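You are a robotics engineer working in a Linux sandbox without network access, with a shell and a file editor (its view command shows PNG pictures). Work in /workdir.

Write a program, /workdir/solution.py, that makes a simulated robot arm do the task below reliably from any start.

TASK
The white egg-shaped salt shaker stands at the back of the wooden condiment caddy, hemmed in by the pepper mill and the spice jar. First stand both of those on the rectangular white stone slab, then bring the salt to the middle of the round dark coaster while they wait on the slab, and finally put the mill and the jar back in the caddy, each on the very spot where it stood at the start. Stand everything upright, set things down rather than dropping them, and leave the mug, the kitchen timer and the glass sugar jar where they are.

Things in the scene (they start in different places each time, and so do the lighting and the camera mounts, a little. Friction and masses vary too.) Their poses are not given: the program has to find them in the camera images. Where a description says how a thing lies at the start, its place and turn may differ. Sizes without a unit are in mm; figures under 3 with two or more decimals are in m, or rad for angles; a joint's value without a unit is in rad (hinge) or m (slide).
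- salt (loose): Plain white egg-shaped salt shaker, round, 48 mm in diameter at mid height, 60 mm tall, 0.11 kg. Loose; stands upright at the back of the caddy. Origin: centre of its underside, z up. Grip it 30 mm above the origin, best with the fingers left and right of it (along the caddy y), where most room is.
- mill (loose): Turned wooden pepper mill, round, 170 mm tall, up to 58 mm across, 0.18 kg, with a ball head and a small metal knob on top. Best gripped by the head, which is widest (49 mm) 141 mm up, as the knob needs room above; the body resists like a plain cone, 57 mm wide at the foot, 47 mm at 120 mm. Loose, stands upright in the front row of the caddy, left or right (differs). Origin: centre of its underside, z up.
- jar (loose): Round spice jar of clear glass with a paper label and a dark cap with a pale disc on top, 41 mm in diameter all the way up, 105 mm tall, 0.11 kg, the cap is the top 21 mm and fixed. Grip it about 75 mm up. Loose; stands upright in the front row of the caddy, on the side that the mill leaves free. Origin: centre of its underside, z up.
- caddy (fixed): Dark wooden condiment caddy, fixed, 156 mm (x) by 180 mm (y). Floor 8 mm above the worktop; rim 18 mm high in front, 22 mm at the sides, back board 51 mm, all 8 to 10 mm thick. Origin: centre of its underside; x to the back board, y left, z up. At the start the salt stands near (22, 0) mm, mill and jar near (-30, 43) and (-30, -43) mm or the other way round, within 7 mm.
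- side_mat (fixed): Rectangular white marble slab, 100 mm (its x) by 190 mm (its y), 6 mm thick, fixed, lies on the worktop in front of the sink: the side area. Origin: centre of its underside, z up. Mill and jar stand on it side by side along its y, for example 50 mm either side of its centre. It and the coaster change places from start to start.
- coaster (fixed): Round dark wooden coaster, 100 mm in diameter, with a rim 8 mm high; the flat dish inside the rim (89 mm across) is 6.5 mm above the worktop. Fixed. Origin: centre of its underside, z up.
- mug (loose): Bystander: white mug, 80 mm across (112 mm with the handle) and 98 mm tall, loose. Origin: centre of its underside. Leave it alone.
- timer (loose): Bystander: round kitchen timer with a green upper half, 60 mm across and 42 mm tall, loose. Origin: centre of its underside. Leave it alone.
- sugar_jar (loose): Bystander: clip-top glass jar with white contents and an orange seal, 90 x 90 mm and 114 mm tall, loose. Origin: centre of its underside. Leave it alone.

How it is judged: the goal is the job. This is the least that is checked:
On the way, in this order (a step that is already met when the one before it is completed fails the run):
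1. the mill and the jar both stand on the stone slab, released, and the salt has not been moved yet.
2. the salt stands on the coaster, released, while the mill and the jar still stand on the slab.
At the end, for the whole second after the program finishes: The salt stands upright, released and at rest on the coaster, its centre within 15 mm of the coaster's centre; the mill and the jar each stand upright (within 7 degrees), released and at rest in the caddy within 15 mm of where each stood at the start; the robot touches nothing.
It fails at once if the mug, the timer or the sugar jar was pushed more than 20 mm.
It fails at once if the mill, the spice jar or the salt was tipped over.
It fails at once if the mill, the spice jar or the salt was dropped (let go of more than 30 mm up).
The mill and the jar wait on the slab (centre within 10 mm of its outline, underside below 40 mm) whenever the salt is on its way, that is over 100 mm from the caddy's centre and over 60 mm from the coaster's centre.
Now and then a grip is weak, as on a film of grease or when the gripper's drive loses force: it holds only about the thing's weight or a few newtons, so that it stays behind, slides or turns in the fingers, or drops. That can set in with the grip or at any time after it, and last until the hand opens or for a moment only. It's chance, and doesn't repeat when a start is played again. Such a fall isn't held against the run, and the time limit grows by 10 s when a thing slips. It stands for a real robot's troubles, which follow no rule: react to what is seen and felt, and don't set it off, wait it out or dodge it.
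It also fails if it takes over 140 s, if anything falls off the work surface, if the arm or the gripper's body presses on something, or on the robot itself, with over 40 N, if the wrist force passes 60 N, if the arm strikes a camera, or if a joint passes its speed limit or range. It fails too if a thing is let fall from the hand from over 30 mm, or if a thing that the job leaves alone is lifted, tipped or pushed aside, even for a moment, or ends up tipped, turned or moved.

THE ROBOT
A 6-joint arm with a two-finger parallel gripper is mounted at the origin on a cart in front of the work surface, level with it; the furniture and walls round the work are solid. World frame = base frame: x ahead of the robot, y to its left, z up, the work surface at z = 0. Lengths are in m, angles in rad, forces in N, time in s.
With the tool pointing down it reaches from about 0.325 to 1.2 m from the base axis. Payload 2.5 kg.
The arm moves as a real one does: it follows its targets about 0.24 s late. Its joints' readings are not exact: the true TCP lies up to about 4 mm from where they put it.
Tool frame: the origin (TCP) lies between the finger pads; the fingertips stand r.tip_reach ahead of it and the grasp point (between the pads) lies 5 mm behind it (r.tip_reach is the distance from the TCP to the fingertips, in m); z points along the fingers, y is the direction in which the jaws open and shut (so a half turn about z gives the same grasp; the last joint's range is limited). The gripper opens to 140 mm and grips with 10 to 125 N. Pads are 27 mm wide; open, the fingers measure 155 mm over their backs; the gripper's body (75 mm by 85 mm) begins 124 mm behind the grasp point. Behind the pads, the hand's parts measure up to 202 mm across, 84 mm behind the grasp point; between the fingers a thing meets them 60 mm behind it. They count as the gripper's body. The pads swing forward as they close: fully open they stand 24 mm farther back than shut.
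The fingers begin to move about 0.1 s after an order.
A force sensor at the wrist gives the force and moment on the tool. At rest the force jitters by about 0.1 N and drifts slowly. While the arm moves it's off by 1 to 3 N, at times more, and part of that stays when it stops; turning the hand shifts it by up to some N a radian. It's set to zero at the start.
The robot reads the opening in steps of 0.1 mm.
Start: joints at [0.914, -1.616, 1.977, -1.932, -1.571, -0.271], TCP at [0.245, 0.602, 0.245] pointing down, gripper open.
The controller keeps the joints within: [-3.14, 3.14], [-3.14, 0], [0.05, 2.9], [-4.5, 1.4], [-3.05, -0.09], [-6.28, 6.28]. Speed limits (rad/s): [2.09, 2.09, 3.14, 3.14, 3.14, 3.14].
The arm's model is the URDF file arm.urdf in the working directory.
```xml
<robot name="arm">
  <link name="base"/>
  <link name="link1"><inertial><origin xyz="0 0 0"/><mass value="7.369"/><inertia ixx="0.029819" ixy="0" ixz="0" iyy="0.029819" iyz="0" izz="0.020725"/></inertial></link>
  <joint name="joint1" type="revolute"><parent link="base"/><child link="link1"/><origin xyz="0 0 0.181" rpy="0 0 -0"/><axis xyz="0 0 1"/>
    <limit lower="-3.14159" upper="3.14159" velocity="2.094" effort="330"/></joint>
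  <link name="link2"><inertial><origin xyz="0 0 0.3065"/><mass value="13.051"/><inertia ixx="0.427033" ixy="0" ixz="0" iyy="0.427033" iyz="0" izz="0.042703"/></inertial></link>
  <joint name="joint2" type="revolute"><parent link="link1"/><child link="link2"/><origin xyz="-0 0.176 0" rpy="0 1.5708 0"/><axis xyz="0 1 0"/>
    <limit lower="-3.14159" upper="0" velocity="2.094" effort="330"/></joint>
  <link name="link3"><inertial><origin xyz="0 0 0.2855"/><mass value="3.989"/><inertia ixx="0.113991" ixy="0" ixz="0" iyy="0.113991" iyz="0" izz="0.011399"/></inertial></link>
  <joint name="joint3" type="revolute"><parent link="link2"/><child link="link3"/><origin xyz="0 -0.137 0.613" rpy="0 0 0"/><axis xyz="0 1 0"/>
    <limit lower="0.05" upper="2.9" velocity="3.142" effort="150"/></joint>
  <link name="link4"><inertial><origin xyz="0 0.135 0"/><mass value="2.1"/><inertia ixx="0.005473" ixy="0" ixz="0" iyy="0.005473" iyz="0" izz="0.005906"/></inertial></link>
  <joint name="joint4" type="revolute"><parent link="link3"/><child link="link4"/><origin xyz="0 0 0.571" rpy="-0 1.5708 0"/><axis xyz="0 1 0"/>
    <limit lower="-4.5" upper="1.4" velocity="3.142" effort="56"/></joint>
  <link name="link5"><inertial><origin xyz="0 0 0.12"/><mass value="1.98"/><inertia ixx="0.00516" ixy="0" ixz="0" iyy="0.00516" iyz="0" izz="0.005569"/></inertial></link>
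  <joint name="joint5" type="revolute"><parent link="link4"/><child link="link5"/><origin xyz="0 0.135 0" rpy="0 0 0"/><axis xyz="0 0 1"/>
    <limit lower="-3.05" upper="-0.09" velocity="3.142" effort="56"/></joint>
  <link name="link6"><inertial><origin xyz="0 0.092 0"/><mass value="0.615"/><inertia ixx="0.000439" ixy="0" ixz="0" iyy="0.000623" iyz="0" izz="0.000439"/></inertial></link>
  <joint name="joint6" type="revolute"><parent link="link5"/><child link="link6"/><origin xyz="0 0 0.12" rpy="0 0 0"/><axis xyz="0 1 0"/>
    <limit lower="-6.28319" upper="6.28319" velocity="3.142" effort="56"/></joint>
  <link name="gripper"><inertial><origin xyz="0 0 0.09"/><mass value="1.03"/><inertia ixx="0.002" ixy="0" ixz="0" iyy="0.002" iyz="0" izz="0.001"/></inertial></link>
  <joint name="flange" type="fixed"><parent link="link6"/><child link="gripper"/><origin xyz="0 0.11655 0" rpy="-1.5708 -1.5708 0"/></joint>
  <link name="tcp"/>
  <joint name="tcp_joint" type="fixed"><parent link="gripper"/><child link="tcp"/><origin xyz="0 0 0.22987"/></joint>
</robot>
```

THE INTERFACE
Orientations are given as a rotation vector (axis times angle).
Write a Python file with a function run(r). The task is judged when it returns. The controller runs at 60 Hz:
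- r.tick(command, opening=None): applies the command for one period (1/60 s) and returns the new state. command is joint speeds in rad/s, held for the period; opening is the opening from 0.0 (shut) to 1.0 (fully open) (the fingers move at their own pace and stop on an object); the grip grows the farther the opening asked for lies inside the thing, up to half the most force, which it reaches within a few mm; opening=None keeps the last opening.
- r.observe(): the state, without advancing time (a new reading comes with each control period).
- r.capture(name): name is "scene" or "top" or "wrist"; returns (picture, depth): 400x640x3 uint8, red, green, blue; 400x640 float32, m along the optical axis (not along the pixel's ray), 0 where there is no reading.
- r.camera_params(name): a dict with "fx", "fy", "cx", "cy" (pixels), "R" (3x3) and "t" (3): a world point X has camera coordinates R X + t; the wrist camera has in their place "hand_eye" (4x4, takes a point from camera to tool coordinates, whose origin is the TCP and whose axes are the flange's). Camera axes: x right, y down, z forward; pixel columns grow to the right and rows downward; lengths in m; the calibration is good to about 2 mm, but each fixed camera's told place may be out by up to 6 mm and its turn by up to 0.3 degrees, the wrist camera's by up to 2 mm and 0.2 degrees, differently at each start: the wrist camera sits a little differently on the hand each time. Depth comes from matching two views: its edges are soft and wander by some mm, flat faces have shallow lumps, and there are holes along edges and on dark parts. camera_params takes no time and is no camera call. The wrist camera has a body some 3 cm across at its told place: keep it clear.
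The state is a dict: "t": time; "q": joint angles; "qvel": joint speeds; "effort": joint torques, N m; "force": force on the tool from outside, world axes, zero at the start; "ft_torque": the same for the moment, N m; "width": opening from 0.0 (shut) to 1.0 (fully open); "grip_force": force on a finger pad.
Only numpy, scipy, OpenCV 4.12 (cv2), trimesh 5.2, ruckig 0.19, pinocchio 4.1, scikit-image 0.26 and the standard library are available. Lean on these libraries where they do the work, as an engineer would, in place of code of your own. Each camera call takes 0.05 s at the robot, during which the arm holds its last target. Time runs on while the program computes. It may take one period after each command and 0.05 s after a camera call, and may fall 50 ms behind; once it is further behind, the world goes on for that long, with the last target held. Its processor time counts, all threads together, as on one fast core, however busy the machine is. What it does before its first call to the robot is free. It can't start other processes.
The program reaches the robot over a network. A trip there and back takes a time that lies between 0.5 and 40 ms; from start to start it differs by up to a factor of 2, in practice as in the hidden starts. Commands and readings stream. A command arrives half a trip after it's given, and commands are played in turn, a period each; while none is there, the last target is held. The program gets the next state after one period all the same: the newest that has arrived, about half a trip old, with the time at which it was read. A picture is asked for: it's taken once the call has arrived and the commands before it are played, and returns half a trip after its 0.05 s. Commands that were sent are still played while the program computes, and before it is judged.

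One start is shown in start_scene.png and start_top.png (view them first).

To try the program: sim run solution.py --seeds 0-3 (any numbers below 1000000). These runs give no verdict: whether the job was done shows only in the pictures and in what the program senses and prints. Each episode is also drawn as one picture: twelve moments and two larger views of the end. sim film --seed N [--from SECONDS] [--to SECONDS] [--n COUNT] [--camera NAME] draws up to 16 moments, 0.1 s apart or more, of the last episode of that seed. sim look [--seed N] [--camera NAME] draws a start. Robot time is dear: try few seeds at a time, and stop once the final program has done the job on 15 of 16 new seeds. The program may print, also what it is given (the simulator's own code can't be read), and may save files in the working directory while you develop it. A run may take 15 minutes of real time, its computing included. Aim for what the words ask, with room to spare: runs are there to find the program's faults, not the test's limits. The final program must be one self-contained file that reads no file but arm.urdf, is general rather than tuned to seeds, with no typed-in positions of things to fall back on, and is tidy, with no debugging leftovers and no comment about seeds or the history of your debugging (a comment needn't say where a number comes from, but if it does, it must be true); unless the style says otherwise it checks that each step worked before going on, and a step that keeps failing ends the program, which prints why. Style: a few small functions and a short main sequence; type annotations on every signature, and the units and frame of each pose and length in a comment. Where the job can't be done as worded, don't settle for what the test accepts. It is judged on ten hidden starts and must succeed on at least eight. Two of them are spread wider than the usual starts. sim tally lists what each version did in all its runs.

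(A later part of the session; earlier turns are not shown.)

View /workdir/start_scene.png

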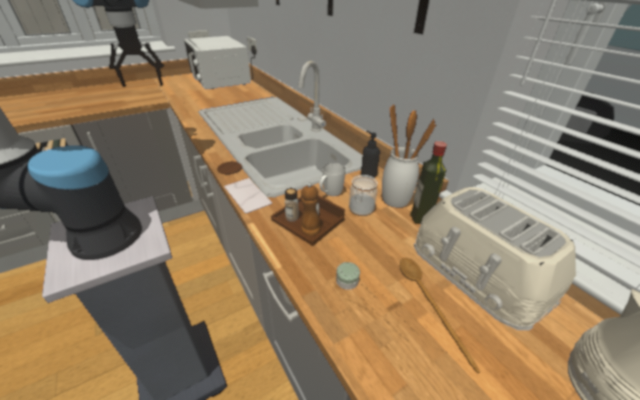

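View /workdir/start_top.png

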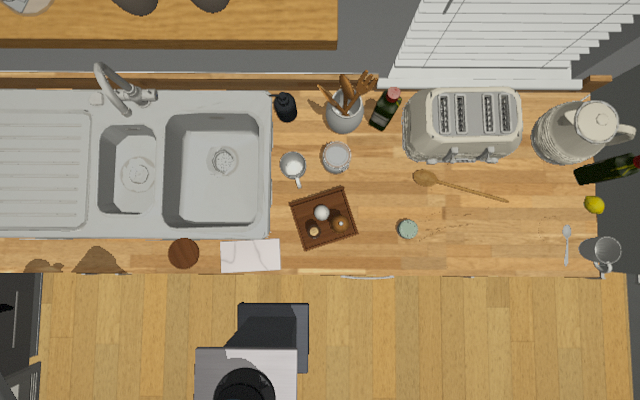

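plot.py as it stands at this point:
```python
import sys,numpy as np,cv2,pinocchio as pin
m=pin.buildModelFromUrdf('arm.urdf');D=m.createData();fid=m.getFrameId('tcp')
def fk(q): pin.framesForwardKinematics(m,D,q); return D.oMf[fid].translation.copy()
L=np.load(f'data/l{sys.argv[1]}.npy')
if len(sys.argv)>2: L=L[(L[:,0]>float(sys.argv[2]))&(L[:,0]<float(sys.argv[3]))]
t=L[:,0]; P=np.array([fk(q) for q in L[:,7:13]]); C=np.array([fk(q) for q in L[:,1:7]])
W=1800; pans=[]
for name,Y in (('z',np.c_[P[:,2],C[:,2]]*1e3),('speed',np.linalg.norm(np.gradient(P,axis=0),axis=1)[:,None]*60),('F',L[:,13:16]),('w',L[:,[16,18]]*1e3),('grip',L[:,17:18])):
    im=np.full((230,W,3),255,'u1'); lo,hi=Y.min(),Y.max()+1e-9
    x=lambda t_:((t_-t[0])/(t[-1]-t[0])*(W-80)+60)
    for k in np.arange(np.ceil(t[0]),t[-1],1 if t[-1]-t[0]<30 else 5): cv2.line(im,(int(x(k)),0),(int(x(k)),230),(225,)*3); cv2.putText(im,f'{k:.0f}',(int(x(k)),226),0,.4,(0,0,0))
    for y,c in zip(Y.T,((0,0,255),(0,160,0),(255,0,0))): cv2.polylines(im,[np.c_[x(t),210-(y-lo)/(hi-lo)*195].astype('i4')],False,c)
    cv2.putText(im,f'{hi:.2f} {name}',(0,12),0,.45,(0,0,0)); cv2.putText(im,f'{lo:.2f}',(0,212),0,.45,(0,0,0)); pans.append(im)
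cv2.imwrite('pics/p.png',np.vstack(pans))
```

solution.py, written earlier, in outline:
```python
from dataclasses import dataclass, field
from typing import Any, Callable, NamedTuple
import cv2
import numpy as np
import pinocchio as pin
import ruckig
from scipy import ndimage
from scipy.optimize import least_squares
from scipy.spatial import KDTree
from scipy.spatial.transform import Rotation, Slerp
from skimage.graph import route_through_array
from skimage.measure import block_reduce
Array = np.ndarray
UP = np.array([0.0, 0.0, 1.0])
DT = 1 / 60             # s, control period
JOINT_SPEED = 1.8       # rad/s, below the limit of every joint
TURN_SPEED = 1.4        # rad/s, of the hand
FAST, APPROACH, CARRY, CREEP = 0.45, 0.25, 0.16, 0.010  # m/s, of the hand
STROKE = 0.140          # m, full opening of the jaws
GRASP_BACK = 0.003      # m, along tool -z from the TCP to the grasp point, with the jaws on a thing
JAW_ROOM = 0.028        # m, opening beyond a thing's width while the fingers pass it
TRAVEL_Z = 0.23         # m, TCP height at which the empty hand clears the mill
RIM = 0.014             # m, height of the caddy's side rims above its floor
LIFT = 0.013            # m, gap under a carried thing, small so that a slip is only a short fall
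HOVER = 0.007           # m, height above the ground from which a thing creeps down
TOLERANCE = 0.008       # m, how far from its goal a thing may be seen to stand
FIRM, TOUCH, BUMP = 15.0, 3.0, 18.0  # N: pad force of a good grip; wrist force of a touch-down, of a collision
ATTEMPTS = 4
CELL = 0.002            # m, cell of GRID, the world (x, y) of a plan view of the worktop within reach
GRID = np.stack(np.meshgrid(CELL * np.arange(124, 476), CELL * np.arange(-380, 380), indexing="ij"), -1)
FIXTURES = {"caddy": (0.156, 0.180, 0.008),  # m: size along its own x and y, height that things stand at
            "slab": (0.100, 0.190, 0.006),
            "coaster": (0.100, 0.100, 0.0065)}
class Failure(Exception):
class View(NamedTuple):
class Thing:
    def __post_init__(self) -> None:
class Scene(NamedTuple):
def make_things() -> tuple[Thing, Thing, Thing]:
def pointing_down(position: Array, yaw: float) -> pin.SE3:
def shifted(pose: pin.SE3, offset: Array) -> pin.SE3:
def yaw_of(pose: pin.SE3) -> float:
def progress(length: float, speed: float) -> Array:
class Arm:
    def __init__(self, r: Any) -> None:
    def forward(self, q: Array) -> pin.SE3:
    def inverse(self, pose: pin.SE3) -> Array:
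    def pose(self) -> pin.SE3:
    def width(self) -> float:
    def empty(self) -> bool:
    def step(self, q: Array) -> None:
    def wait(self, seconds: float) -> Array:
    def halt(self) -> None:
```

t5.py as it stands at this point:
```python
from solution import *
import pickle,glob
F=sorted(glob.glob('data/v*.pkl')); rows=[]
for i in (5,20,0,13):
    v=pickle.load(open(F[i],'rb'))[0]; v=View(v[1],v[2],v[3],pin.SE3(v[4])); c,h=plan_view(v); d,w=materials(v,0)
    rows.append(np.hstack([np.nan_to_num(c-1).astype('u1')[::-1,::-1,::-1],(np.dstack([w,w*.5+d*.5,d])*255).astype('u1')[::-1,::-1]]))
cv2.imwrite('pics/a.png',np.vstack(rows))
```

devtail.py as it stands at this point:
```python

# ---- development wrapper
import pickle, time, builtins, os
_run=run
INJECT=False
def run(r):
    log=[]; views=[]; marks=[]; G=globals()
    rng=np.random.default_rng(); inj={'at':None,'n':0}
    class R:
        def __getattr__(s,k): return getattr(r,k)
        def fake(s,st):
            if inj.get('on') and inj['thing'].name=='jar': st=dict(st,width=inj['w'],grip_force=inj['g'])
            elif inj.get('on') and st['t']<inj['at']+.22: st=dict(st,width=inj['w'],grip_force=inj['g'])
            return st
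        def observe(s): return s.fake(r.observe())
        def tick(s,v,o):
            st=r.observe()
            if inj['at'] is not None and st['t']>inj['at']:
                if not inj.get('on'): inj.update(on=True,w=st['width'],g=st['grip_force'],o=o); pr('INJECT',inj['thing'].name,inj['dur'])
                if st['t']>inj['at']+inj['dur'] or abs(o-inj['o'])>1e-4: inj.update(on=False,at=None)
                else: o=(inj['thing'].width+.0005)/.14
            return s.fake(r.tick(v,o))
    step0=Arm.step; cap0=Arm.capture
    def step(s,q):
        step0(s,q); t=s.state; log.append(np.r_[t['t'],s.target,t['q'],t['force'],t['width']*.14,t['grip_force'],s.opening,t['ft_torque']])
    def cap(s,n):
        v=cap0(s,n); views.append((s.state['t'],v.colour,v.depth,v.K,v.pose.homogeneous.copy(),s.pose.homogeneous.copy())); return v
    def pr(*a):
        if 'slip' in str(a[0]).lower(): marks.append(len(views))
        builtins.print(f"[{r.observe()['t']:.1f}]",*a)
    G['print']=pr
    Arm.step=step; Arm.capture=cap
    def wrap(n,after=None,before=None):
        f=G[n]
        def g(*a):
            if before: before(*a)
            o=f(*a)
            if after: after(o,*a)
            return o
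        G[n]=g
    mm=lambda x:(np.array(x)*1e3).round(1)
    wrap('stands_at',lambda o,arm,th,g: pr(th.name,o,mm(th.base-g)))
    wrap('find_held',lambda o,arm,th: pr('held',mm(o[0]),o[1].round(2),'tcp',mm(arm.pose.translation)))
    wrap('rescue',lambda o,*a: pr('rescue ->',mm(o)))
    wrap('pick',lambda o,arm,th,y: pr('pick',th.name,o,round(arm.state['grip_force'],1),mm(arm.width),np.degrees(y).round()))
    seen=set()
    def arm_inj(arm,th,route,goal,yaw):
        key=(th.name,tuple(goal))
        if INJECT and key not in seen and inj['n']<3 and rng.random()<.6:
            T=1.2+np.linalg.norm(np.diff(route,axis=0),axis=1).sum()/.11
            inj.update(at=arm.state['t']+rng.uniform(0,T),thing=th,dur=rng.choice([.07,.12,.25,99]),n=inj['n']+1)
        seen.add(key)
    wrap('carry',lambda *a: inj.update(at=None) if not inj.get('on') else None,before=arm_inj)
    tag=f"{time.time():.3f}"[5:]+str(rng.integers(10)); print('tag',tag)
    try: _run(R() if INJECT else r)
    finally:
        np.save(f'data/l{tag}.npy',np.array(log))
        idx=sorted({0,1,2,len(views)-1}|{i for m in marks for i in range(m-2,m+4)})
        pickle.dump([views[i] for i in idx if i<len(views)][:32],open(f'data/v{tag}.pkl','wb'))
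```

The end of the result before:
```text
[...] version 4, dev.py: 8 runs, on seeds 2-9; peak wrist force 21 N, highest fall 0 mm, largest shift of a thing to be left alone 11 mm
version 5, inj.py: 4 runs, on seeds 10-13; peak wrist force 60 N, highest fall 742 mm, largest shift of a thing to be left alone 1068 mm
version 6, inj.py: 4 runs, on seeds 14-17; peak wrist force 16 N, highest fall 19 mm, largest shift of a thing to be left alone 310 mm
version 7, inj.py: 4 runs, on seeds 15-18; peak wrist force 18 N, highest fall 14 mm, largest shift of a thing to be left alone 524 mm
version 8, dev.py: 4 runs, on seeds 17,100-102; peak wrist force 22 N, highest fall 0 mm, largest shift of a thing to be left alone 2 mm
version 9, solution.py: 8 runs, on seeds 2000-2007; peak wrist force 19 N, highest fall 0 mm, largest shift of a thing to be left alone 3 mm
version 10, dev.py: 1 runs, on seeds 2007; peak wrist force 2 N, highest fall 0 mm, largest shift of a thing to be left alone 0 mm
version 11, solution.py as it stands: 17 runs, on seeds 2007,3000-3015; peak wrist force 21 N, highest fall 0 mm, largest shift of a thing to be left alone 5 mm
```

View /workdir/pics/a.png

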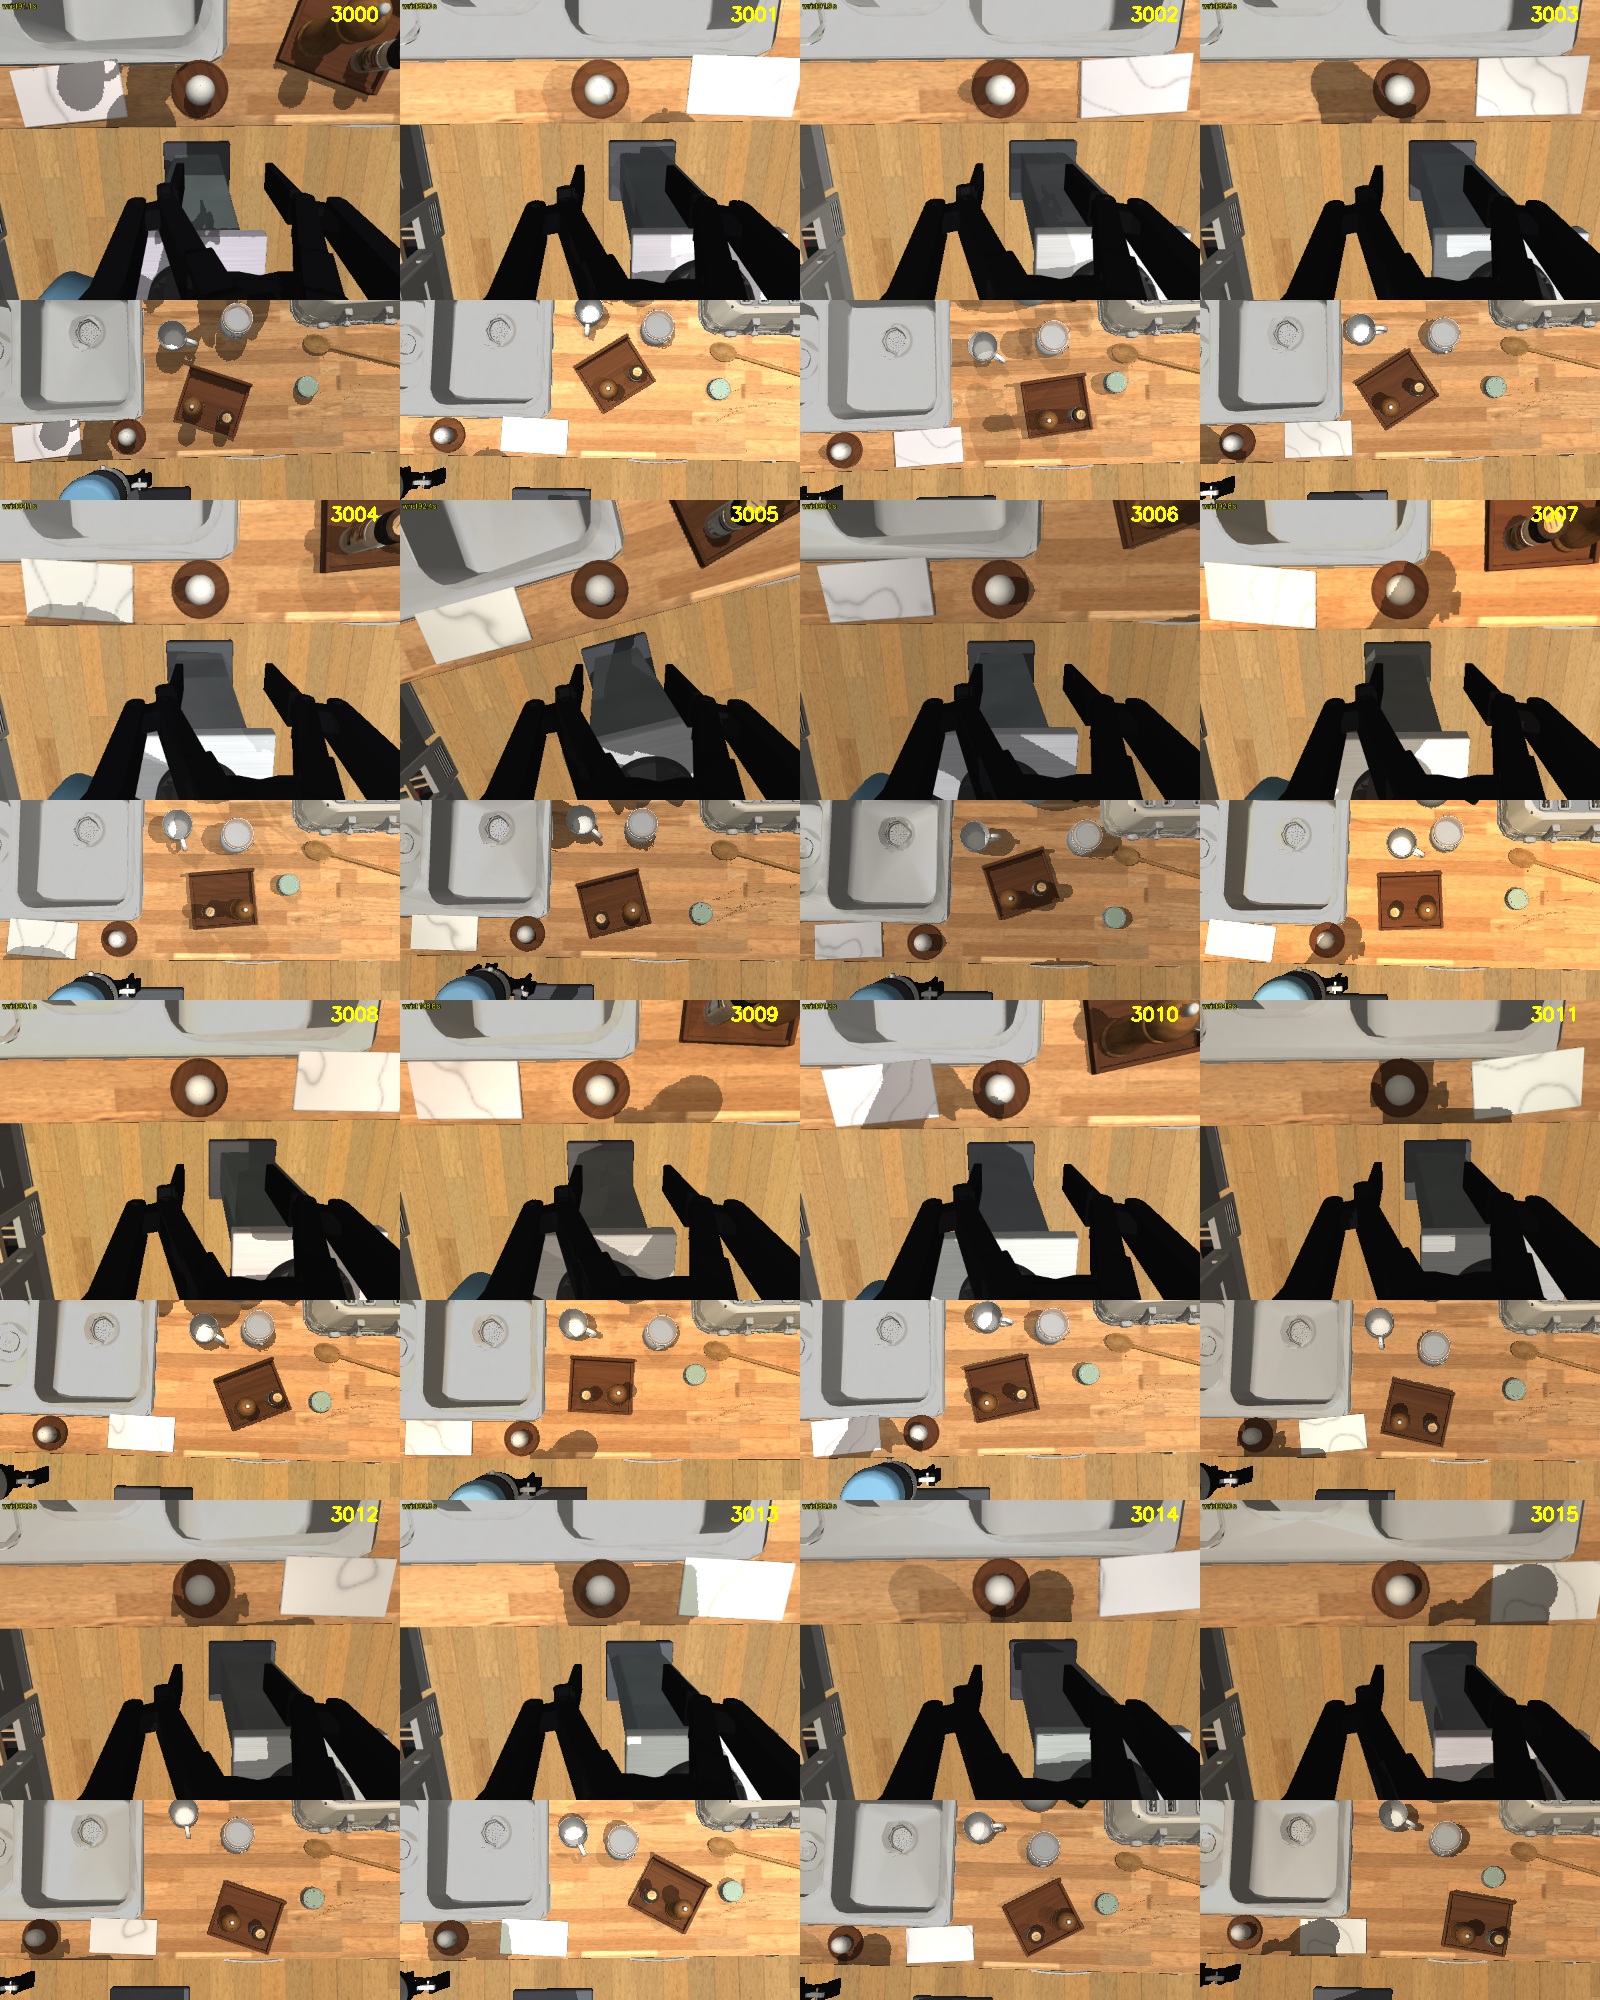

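```bash
cd /workdir; cat > cmp.py <<'E'
import subprocess,cv2,numpy as np
T=[]
for s in list(range(3000,3016))+[2007]+list(range(2,10)):
    f=subprocess.run(f'sim film --seed {s} --camera top --n 2',shell=True,capture_output=True,text=True).stdout.split()[-1]
    im=cv2.imread(f); w=im.shape[1]//2; a,b=im[:,:w],im[:,w:]
    d=(cv2.absdiff(a,b).astype(int)*3).clip(0,255).astype('u1'); c=np.s_[130:300,230:470]
    t=cv2.resize(cv2.addWeighted(d[c],1,a[c],.25,0),(400,283)); cv2.putText(t,str(s),(0,20),0,.6,(0,255,255),2); T.append(t)
print(im.shape)
cv2.imwrite('pics/a.png',np.vstack([np.hstack(T[i:i+5]) for i in range(0,25,5)]))
E
python cmp.py; sim film --seed 3009 --from 43 --to 66 --n 16 --camera wrist
```

View /workdir/pics/a.png

```text
(450, 1200, 3)
picture: /workdir/pics/part_32_3009.png
```

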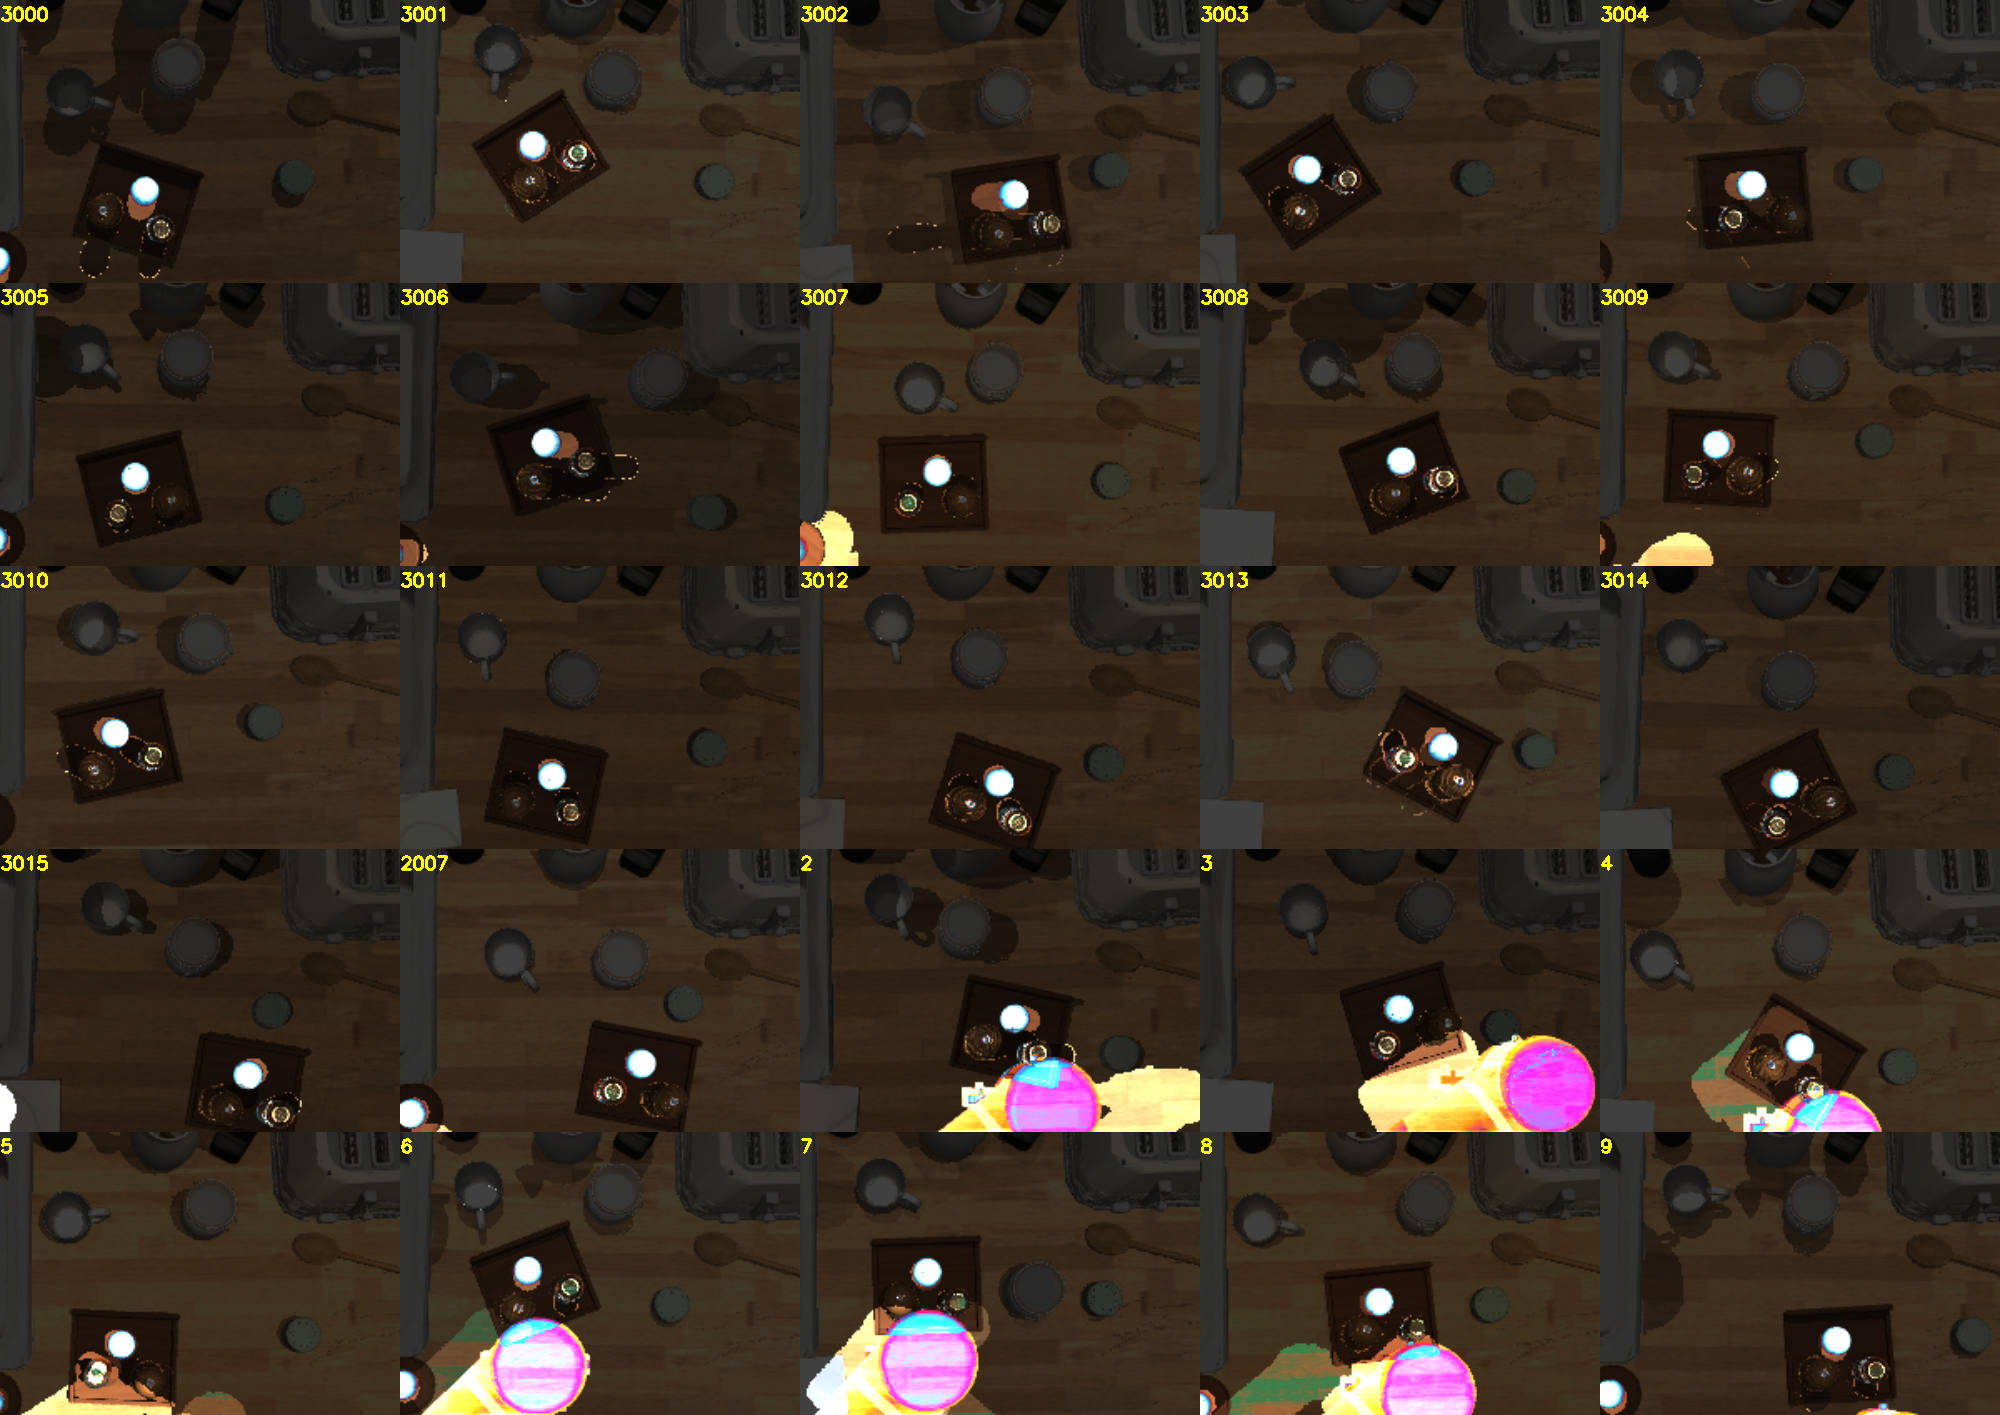

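```bash
cd /workdir; python - <<'E'
d=open('devtail.py').read()
d=d.replace("    seen=set()","    wrap('locate',lambda o,arm,th,y: (pr('located',th.name,mm(th.base),np.degrees(y).round()),loc.append(len(views)-1)))\n    wrap('survey',lambda o,arm: pr('survey',[mm(t.base) for t in o.things]))\n    seen=set()").replace("marks=[];","marks=[]; loc=[];").replace("{0,1,2,len(views)-1}","{0,1,2,len(views)-1}|set(loc)")
open('devtail.py','w').write(d)
E
cat solution.py devtail.py > dev.py; sim run dev.py --seeds 5,3009,3013; sim tally | tail -1
```

```text
seed 5: ran (89.73 s, 2.36 s of it while the program computed)
  peaks (forces smoothed over 0.04 s; joint_speed as a share of its limit): {'wrist_N': 17.56, 'joint_speed': 0.57}
  printed:
    [0.0] tag 17491.0299
    [5.0] survey [array([ 471.6, -263.4,    9.2]), array([ 481.4, -176.7,    8.9]), array([ 533. , -220.2,    8. ])]
    [6.5] located mill [ 471.5 -263.2    9.3] 0.0
    [9.5] pick mill True 25.4 46.6 0.0
    [21.4] located mill [435.1 266.6   7.2] -0.0
    [21.4] mill True [-0.2  0.1  0.1]
    [23.6] located jar [ 482.2 -179.6    9.1] -60.0
    [26.9] pick jar True 35.8 39.4 -60.0
    [36.9] located jar [423.9 169.    7. ] -60.0
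    [36.9] jar True [-0.9  1.9 -0.1]
    [39.4] located salt [ 533.2 -220.9    8.2] 0.0
    [43.0] pick salt True 26.9 45.1 0.0
    [52.0] located salt [439.9   2.    7.7] -0.0
    [52.0] salt True [-0.1 -0.   0. ]
    [54.0] located jar [423.3 169.    6.9] 45.0
    [57.3] pick jar True 35.8 39.4 45.0
    [67.5] located jar [ 481.2 -176.8    8.9] 45.0
    [67.5] jar True [-0.2 -0.1  0. ]
    [70.2] located mill [435.3 266.7   7.4] 0.0
    [73.3] pick mill True 25.4 46.6 0.0
    [85.5] located mill [ 471.3 -263.     9.2] -0.0
    [85.5] mill True [-0.4  0.4  0. ]
    [86.8] located jar [ 481.  -176.9    9.1] -0.0
    [86.8] jar True [-0.4 -0.2  0.2]
    [88.3] located salt [439.8   2.4   7.8] -0.0
    [88.3] salt True [-0.2  0.4  0.1]
    [88.3] Done: the salt is on the coaster, the mill and the jar are back in the caddy.
seed 3009: ran (92.51 s, 2.27 s of it while the program computed)
  peaks (forces smoothed over 0.04 s; joint_speed as a share of its limit): {'wrist_N': 15.75, 'joint_speed': 0.57}
  printed:
    [0.0] tag 17491.1678
    [5.0] survey [array([ 561.7, -270.6,    9.4]), array([ 559.8, -186.2,    8.9]), array([ 613. , -223.2,    8.1])]
    [6.5] located mill [ 561.3 -270.7    9.2] 0.0
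    [9.5] pick mill True 27.4 46.9 0.0
    [21.9] located mill [430.4 282.7   7.1] 0.0
    [21.9] mill True [ 0.4  0.7 -0.3]
    [24.2] located jar [ 562.6 -187.2    9.1] -45.0
    [27.5] pick jar True 35.9 39.4 -45.0
    [38.0] located jar [430.2 184.6   6.8] -45.0
    [38.0] jar True [ 0.2  2.6 -0.6]
    [40.6] located salt [ 612.7 -224.1    7.8] 0.0
    [44.2] pick salt True 26.8 44.7 0.0
    [54.1] located salt [438.   -0.7   7.3] -0.0
    [54.1] salt True [-0.   1.3 -0.6]
    [56.3] located jar [429.4 183.9   6.6] -45.0
    [59.6] pick jar True 36.0 39.4 -45.0
    [70.3] located jar [ 559.5 -185.5    9. ] -45.0
    [70.3] jar True [-0.3  0.7  0.1]
    [72.7] located mill [430.7 282.6   7. ] 0.0
    [75.8] pick mill True 27.4 46.9 0.0
    [88.4] located mill [ 561.8 -269.4    9.1] 0.0
    [88.4] mill True [ 0.1  1.2 -0.3]
    [89.6] located jar [ 560.4 -186.3    9. ] -0.0
    [89.6] jar True [ 0.6 -0.1  0.1]
    [91.2] located salt [438.   -0.7   7.3] -0.0
    [91.2] salt True [-0.   1.3 -0.6]
    [91.2] Done: the salt is on the coaster, the mill and the jar are back in the caddy.
seed 3013: ran (92.82 s, 2.23 s of it while the program computed)
  peaks (forces smoothed over 0.04 s; joint_speed as a share of its limit): {'wrist_N': 17.98, 'joint_speed': 0.55}
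  printed:
    [0.0] tag 17491.1078
    [5.3] survey [array([ 514.9, -423.3,    8.6]), array([ 551.9, -349.8,    8.6]), array([ 575.4, -420.4,    7.6])]
    [7.2] located mill [ 513.7 -423.5    8.4] 0.0
    [10.3] pick mill True 26.6 46.0 0.0
    [21.4] located mill [436.3  29.3   6.2] 0.0
    [21.4] mill True [-0.3  0.9 -0.4]
    [23.6] located jar [ 553.2 -349.6    8.5] -45.0
    [26.9] pick jar True 38.2 39.4 -45.0
    [36.6] located jar [433.6 -70.5   6.2] -45.0
    [36.6] jar True [ 2.2  1.  -0.3]
    [39.0] located salt [ 575.4 -420.1    7.4] -30.0
    [42.6] pick salt True 27.3 44.8 -30.0
    [56.3] located salt [442.5 216.3   6.5] -15.0
    [56.3] salt True [ 0.5  2.3 -0.6]
    [58.3] located jar [433.  -71.1   6.1] -45.0
    [61.6] pick jar True 38.2 39.4 -45.0
    [71.4] located jar [ 553.9 -348.3    8.5] -45.0
    [71.4] jar True [ 2.   1.6 -0.1]
    [73.6] located mill [436.4  29.1   6.2] 0.0
    [76.7] pick mill True 26.0 46.0 0.0
    [87.8] located mill [ 514.5 -421.4    8.5] -0.0
    [87.8] mill True [-0.4  2.  -0.1]
    [89.0] located jar [ 550.9 -348.2    8.6] -0.0
    [89.0] jar True [-1.   1.6 -0. ]
    [91.5] located salt [441.8 216.    6.5] -0.0
    [91.5] salt True [-0.2  2.  -0.6]
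    [91.5] Done: the salt is on the coaster, the mill and the jar are back in the caddy.
seed 5 drawn, picture: /workdir/pics/film_63_5.png
seed 3009 drawn, picture: /workdir/pics/film_63_3009.png
seed 3013 drawn, picture: /workdir/pics/film_63_3013.png
3 run
version 12, dev.py: 3 runs, on seeds 5,3009,3013; peak wrist force 18 N, highest fall 0 mm, largest shift of a thing to be left alone 2 mm
```

```bash
cd /workdir; cat > t7.py <<'E'
from solution import *
import pickle,glob
T=[]
for f in sorted(glob.glob('data/v*.pkl')):
    V=pickle.load(open(f,'rb'))
    if len(V)<3: continue
    it=iter([View(v[1],v[2],v[3],pin.SE3(v[4])) for v in V])
    class A:
        def capture(s,n): return next(it)
        def look_at(s,*a): return next(it)
    s=survey(A()); j=s.things[1]; v=V[2]; v=View(v[1],v[2],v[3],pin.SE3(v[4]))
    P=lambda p:(lambda q:q[:2]/q[2])(v.K@v.pose.actInv(p)); c=P(j.base+.105*UP).astype(int); sl=np.s_[c[1]-32:c[1]+32,c[0]-32:c[0]+32]
    d=cv2.applyColorMap(np.clip((v.depth[sl]-.31)/.13*255,0,255).astype('u1'),cv2.COLORMAP_TURBO); d[v.depth[sl]==0]=255
    t=[cv2.resize(x,None,fx=3,fy=3,interpolation=0) for x in (cv2.convertScaleAbs(v.colour[sl][...,::-1],alpha=1.6),d)]
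    for x in t: cv2.polylines(x,[np.array([(P(j.base+[.0205*np.cos(a),.0205*np.sin(a),.105])-c+32.5)*3 for a in np.arange(30)*np.pi/15]).astype('i4')],True,(0,255,0))
    T.append(np.hstack(t))
T=(T+[T[0]*0]*5)[:30] ; T=T[:len(T)//5*5]
cv2.imwrite('pics/a.png',np.vstack([np.hstack(T[i:i+5]) for i in range(0,len(T),5)]))
E
python t7.py; python plot.py 17491.1678 42.5 46; sim film --seed 3012 --from 39 --to 46 --n 16 --camera wrist
```

View /workdir/pics/a.png

View /workdir/pics/p.png

```text
picture: /workdir/pics/part_33_3012.png
```

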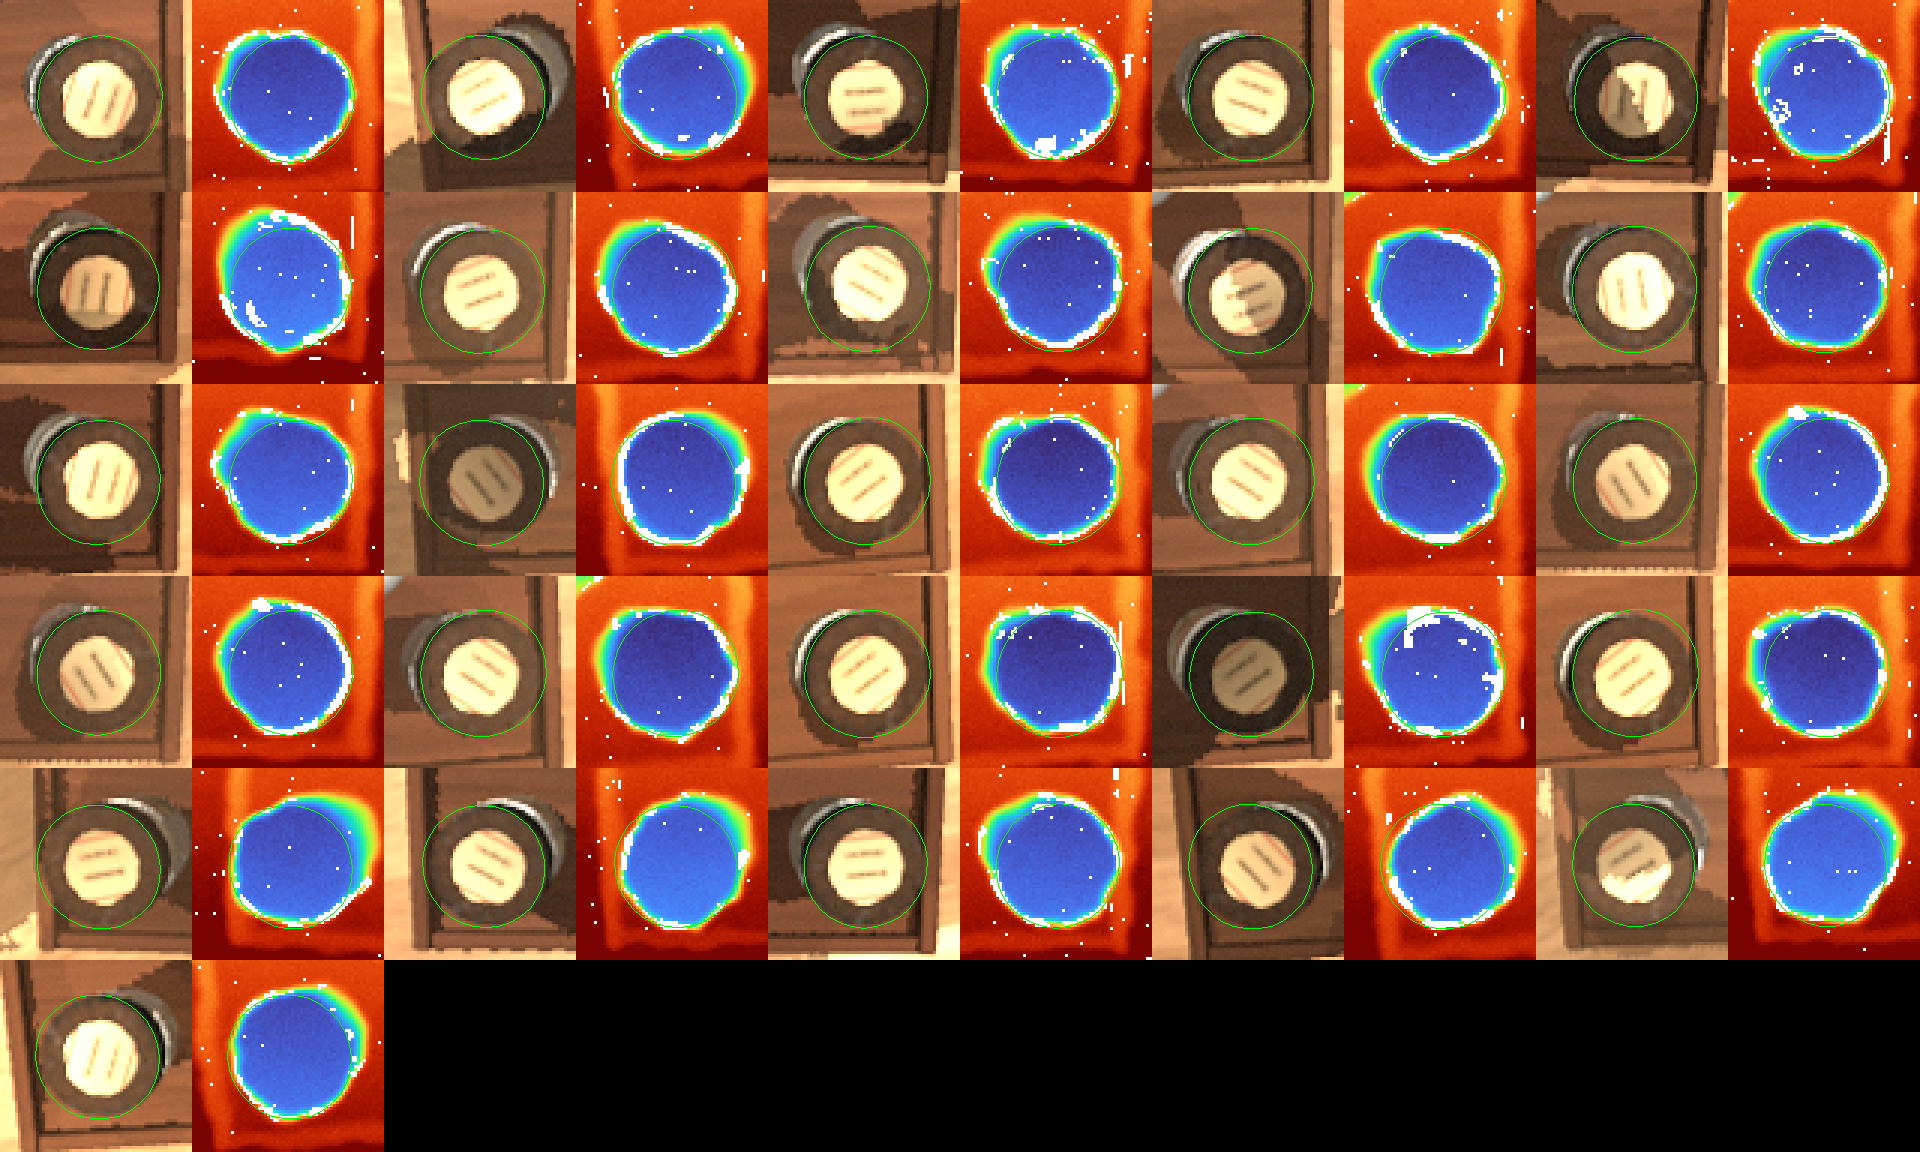

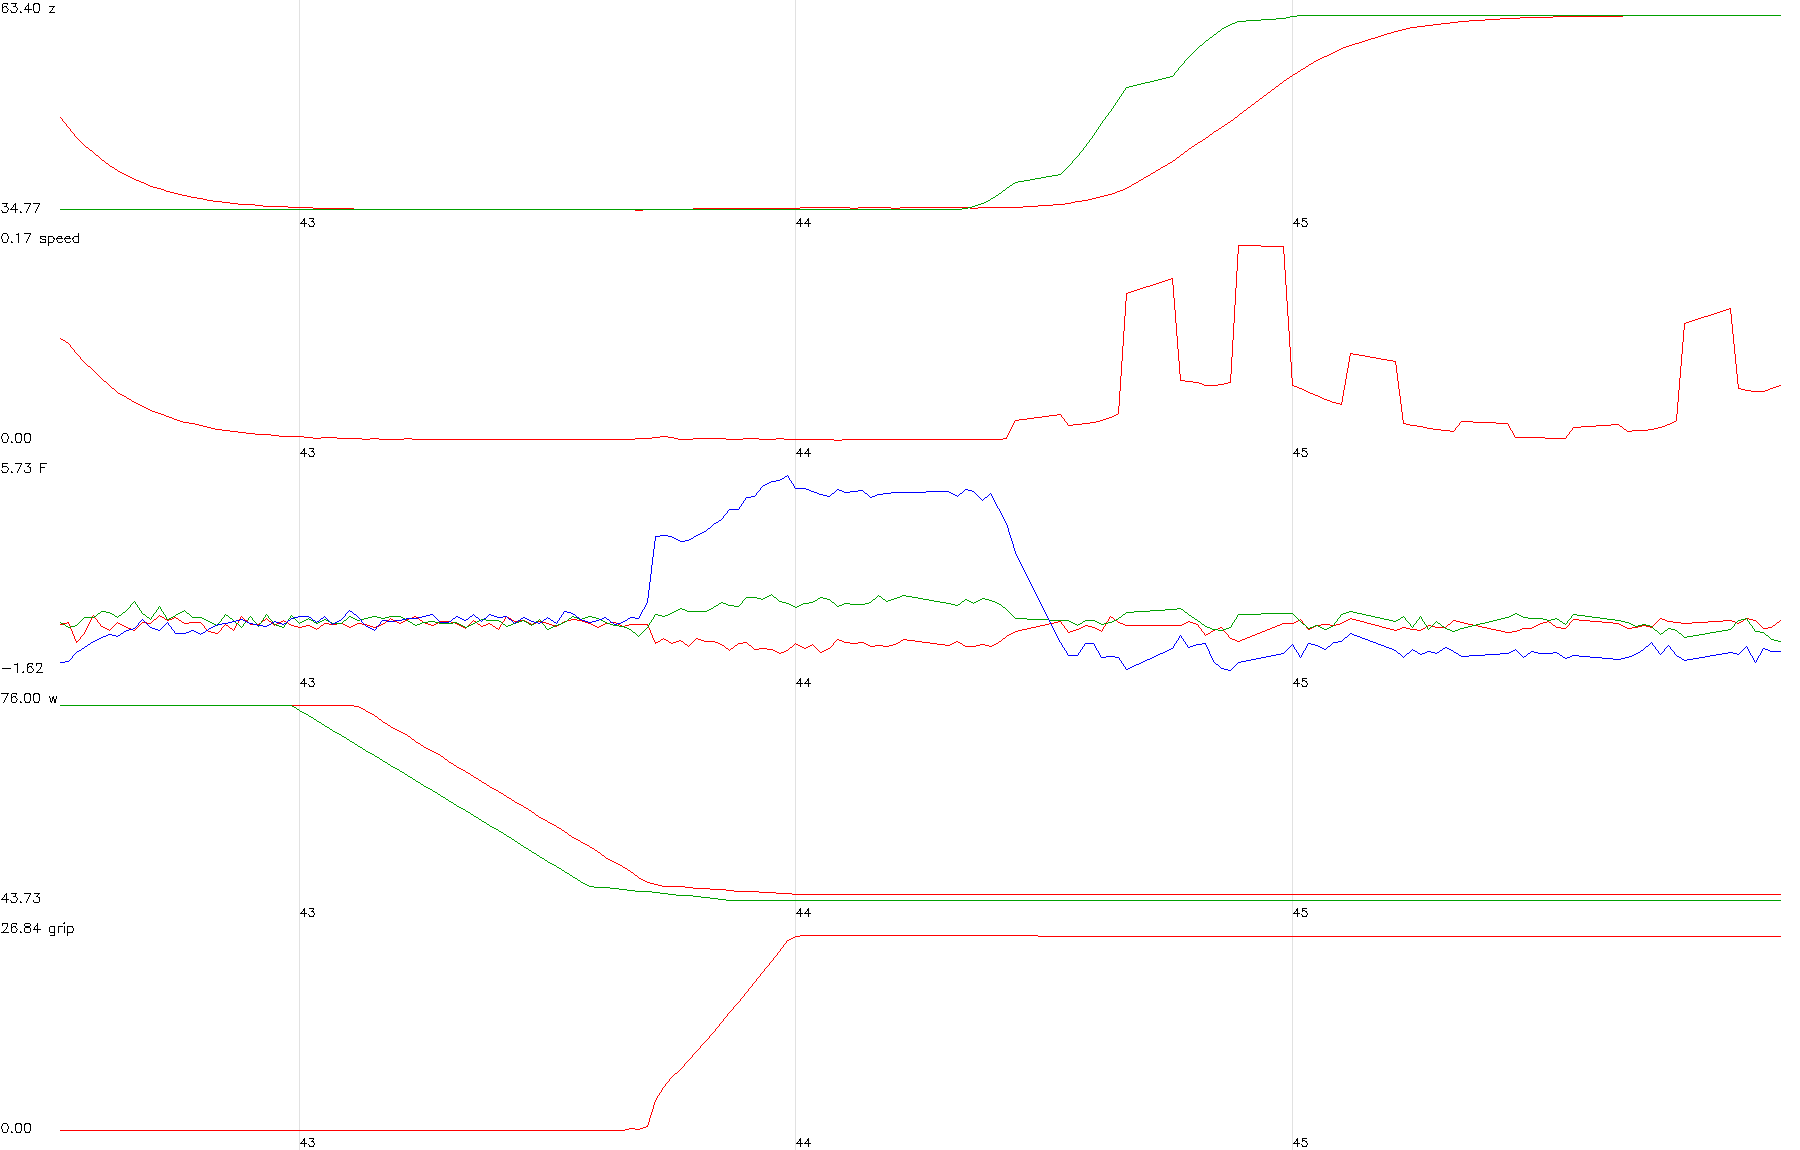

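```bash
cd /workdir; cat > t8.py <<'E'
from solution import *
import pickle,glob
rng=np.random.default_rng(0); E={}
for f in sorted(glob.glob('data/v*.pkl')):
    V=pickle.load(open(f,'rb'))
    if len(V)<3: continue
    it=iter([View(v[1],v[2],v[3],pin.SE3(v[4])) for v in V])
    class A:
        def capture(s,n): return next(it)
        def look_at(s,*a): return next(it)
    s=survey(A()); v=V[2]; P=cloud(View(v[1],v[2],v[3],pin.SE3(v[4]))); P=P[np.linalg.norm(P[:,:2]-s.caddy.translation[:2],axis=1)<.16]
    for t in s.things:
        b=t.base.copy()
        for k in range(40):
            g=np.r_[rng.uniform(-.013,.013,2),0]; ok=find_standing(t,P[rng.permutation(len(P))],b+g)
            E.setdefault(t.name,[]).append((np.linalg.norm((t.base-b)[:2])*1e3 if ok else -1,np.linalg.norm(g)*1e3))
for n,e in E.items():
    e=np.array(e); print(n,len(e),'rejected',(e[:,0]<0).sum(),np.percentile(e[:,0],[50,95,99,100]).round(1),e[e[:,0]>4].round(1).tolist()[:10])
E
python t8.py
```

View /workdir/pics/part_33_3012.png

```text
mill 1040 rejected 0 [0.1 0.3 0.3 0.4] []
jar 1040 rejected 0 [0.5 1.5 2.1 3.2] []
salt 1040 rejected 0 [0.2 0.4 0.5 0.8] []
```

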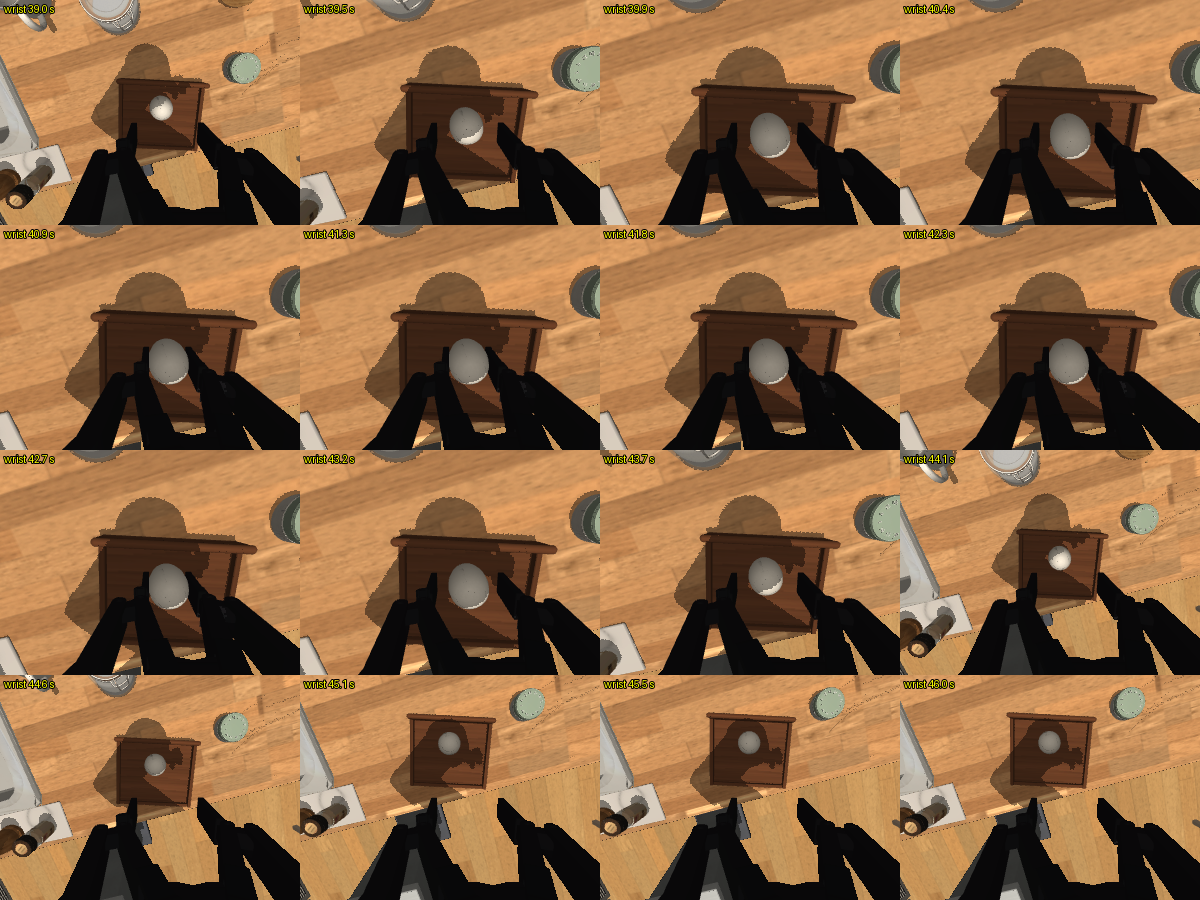

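```bash
cd /workdir; rm -rf data __pycache__ base.py cmp.py dev.py devtail.py ex1.py grab.py inj.py plot.py t[1-8].py v.py v[2-4].py; md5sum solution.py; wc -l solution.py; ls
```

```text
8fa92f537dd16887bc97ae6434d1a05a  solution.py
625 solution.py
arm.urdf
pics
solution.py
start_scene.png
start_top.png
```

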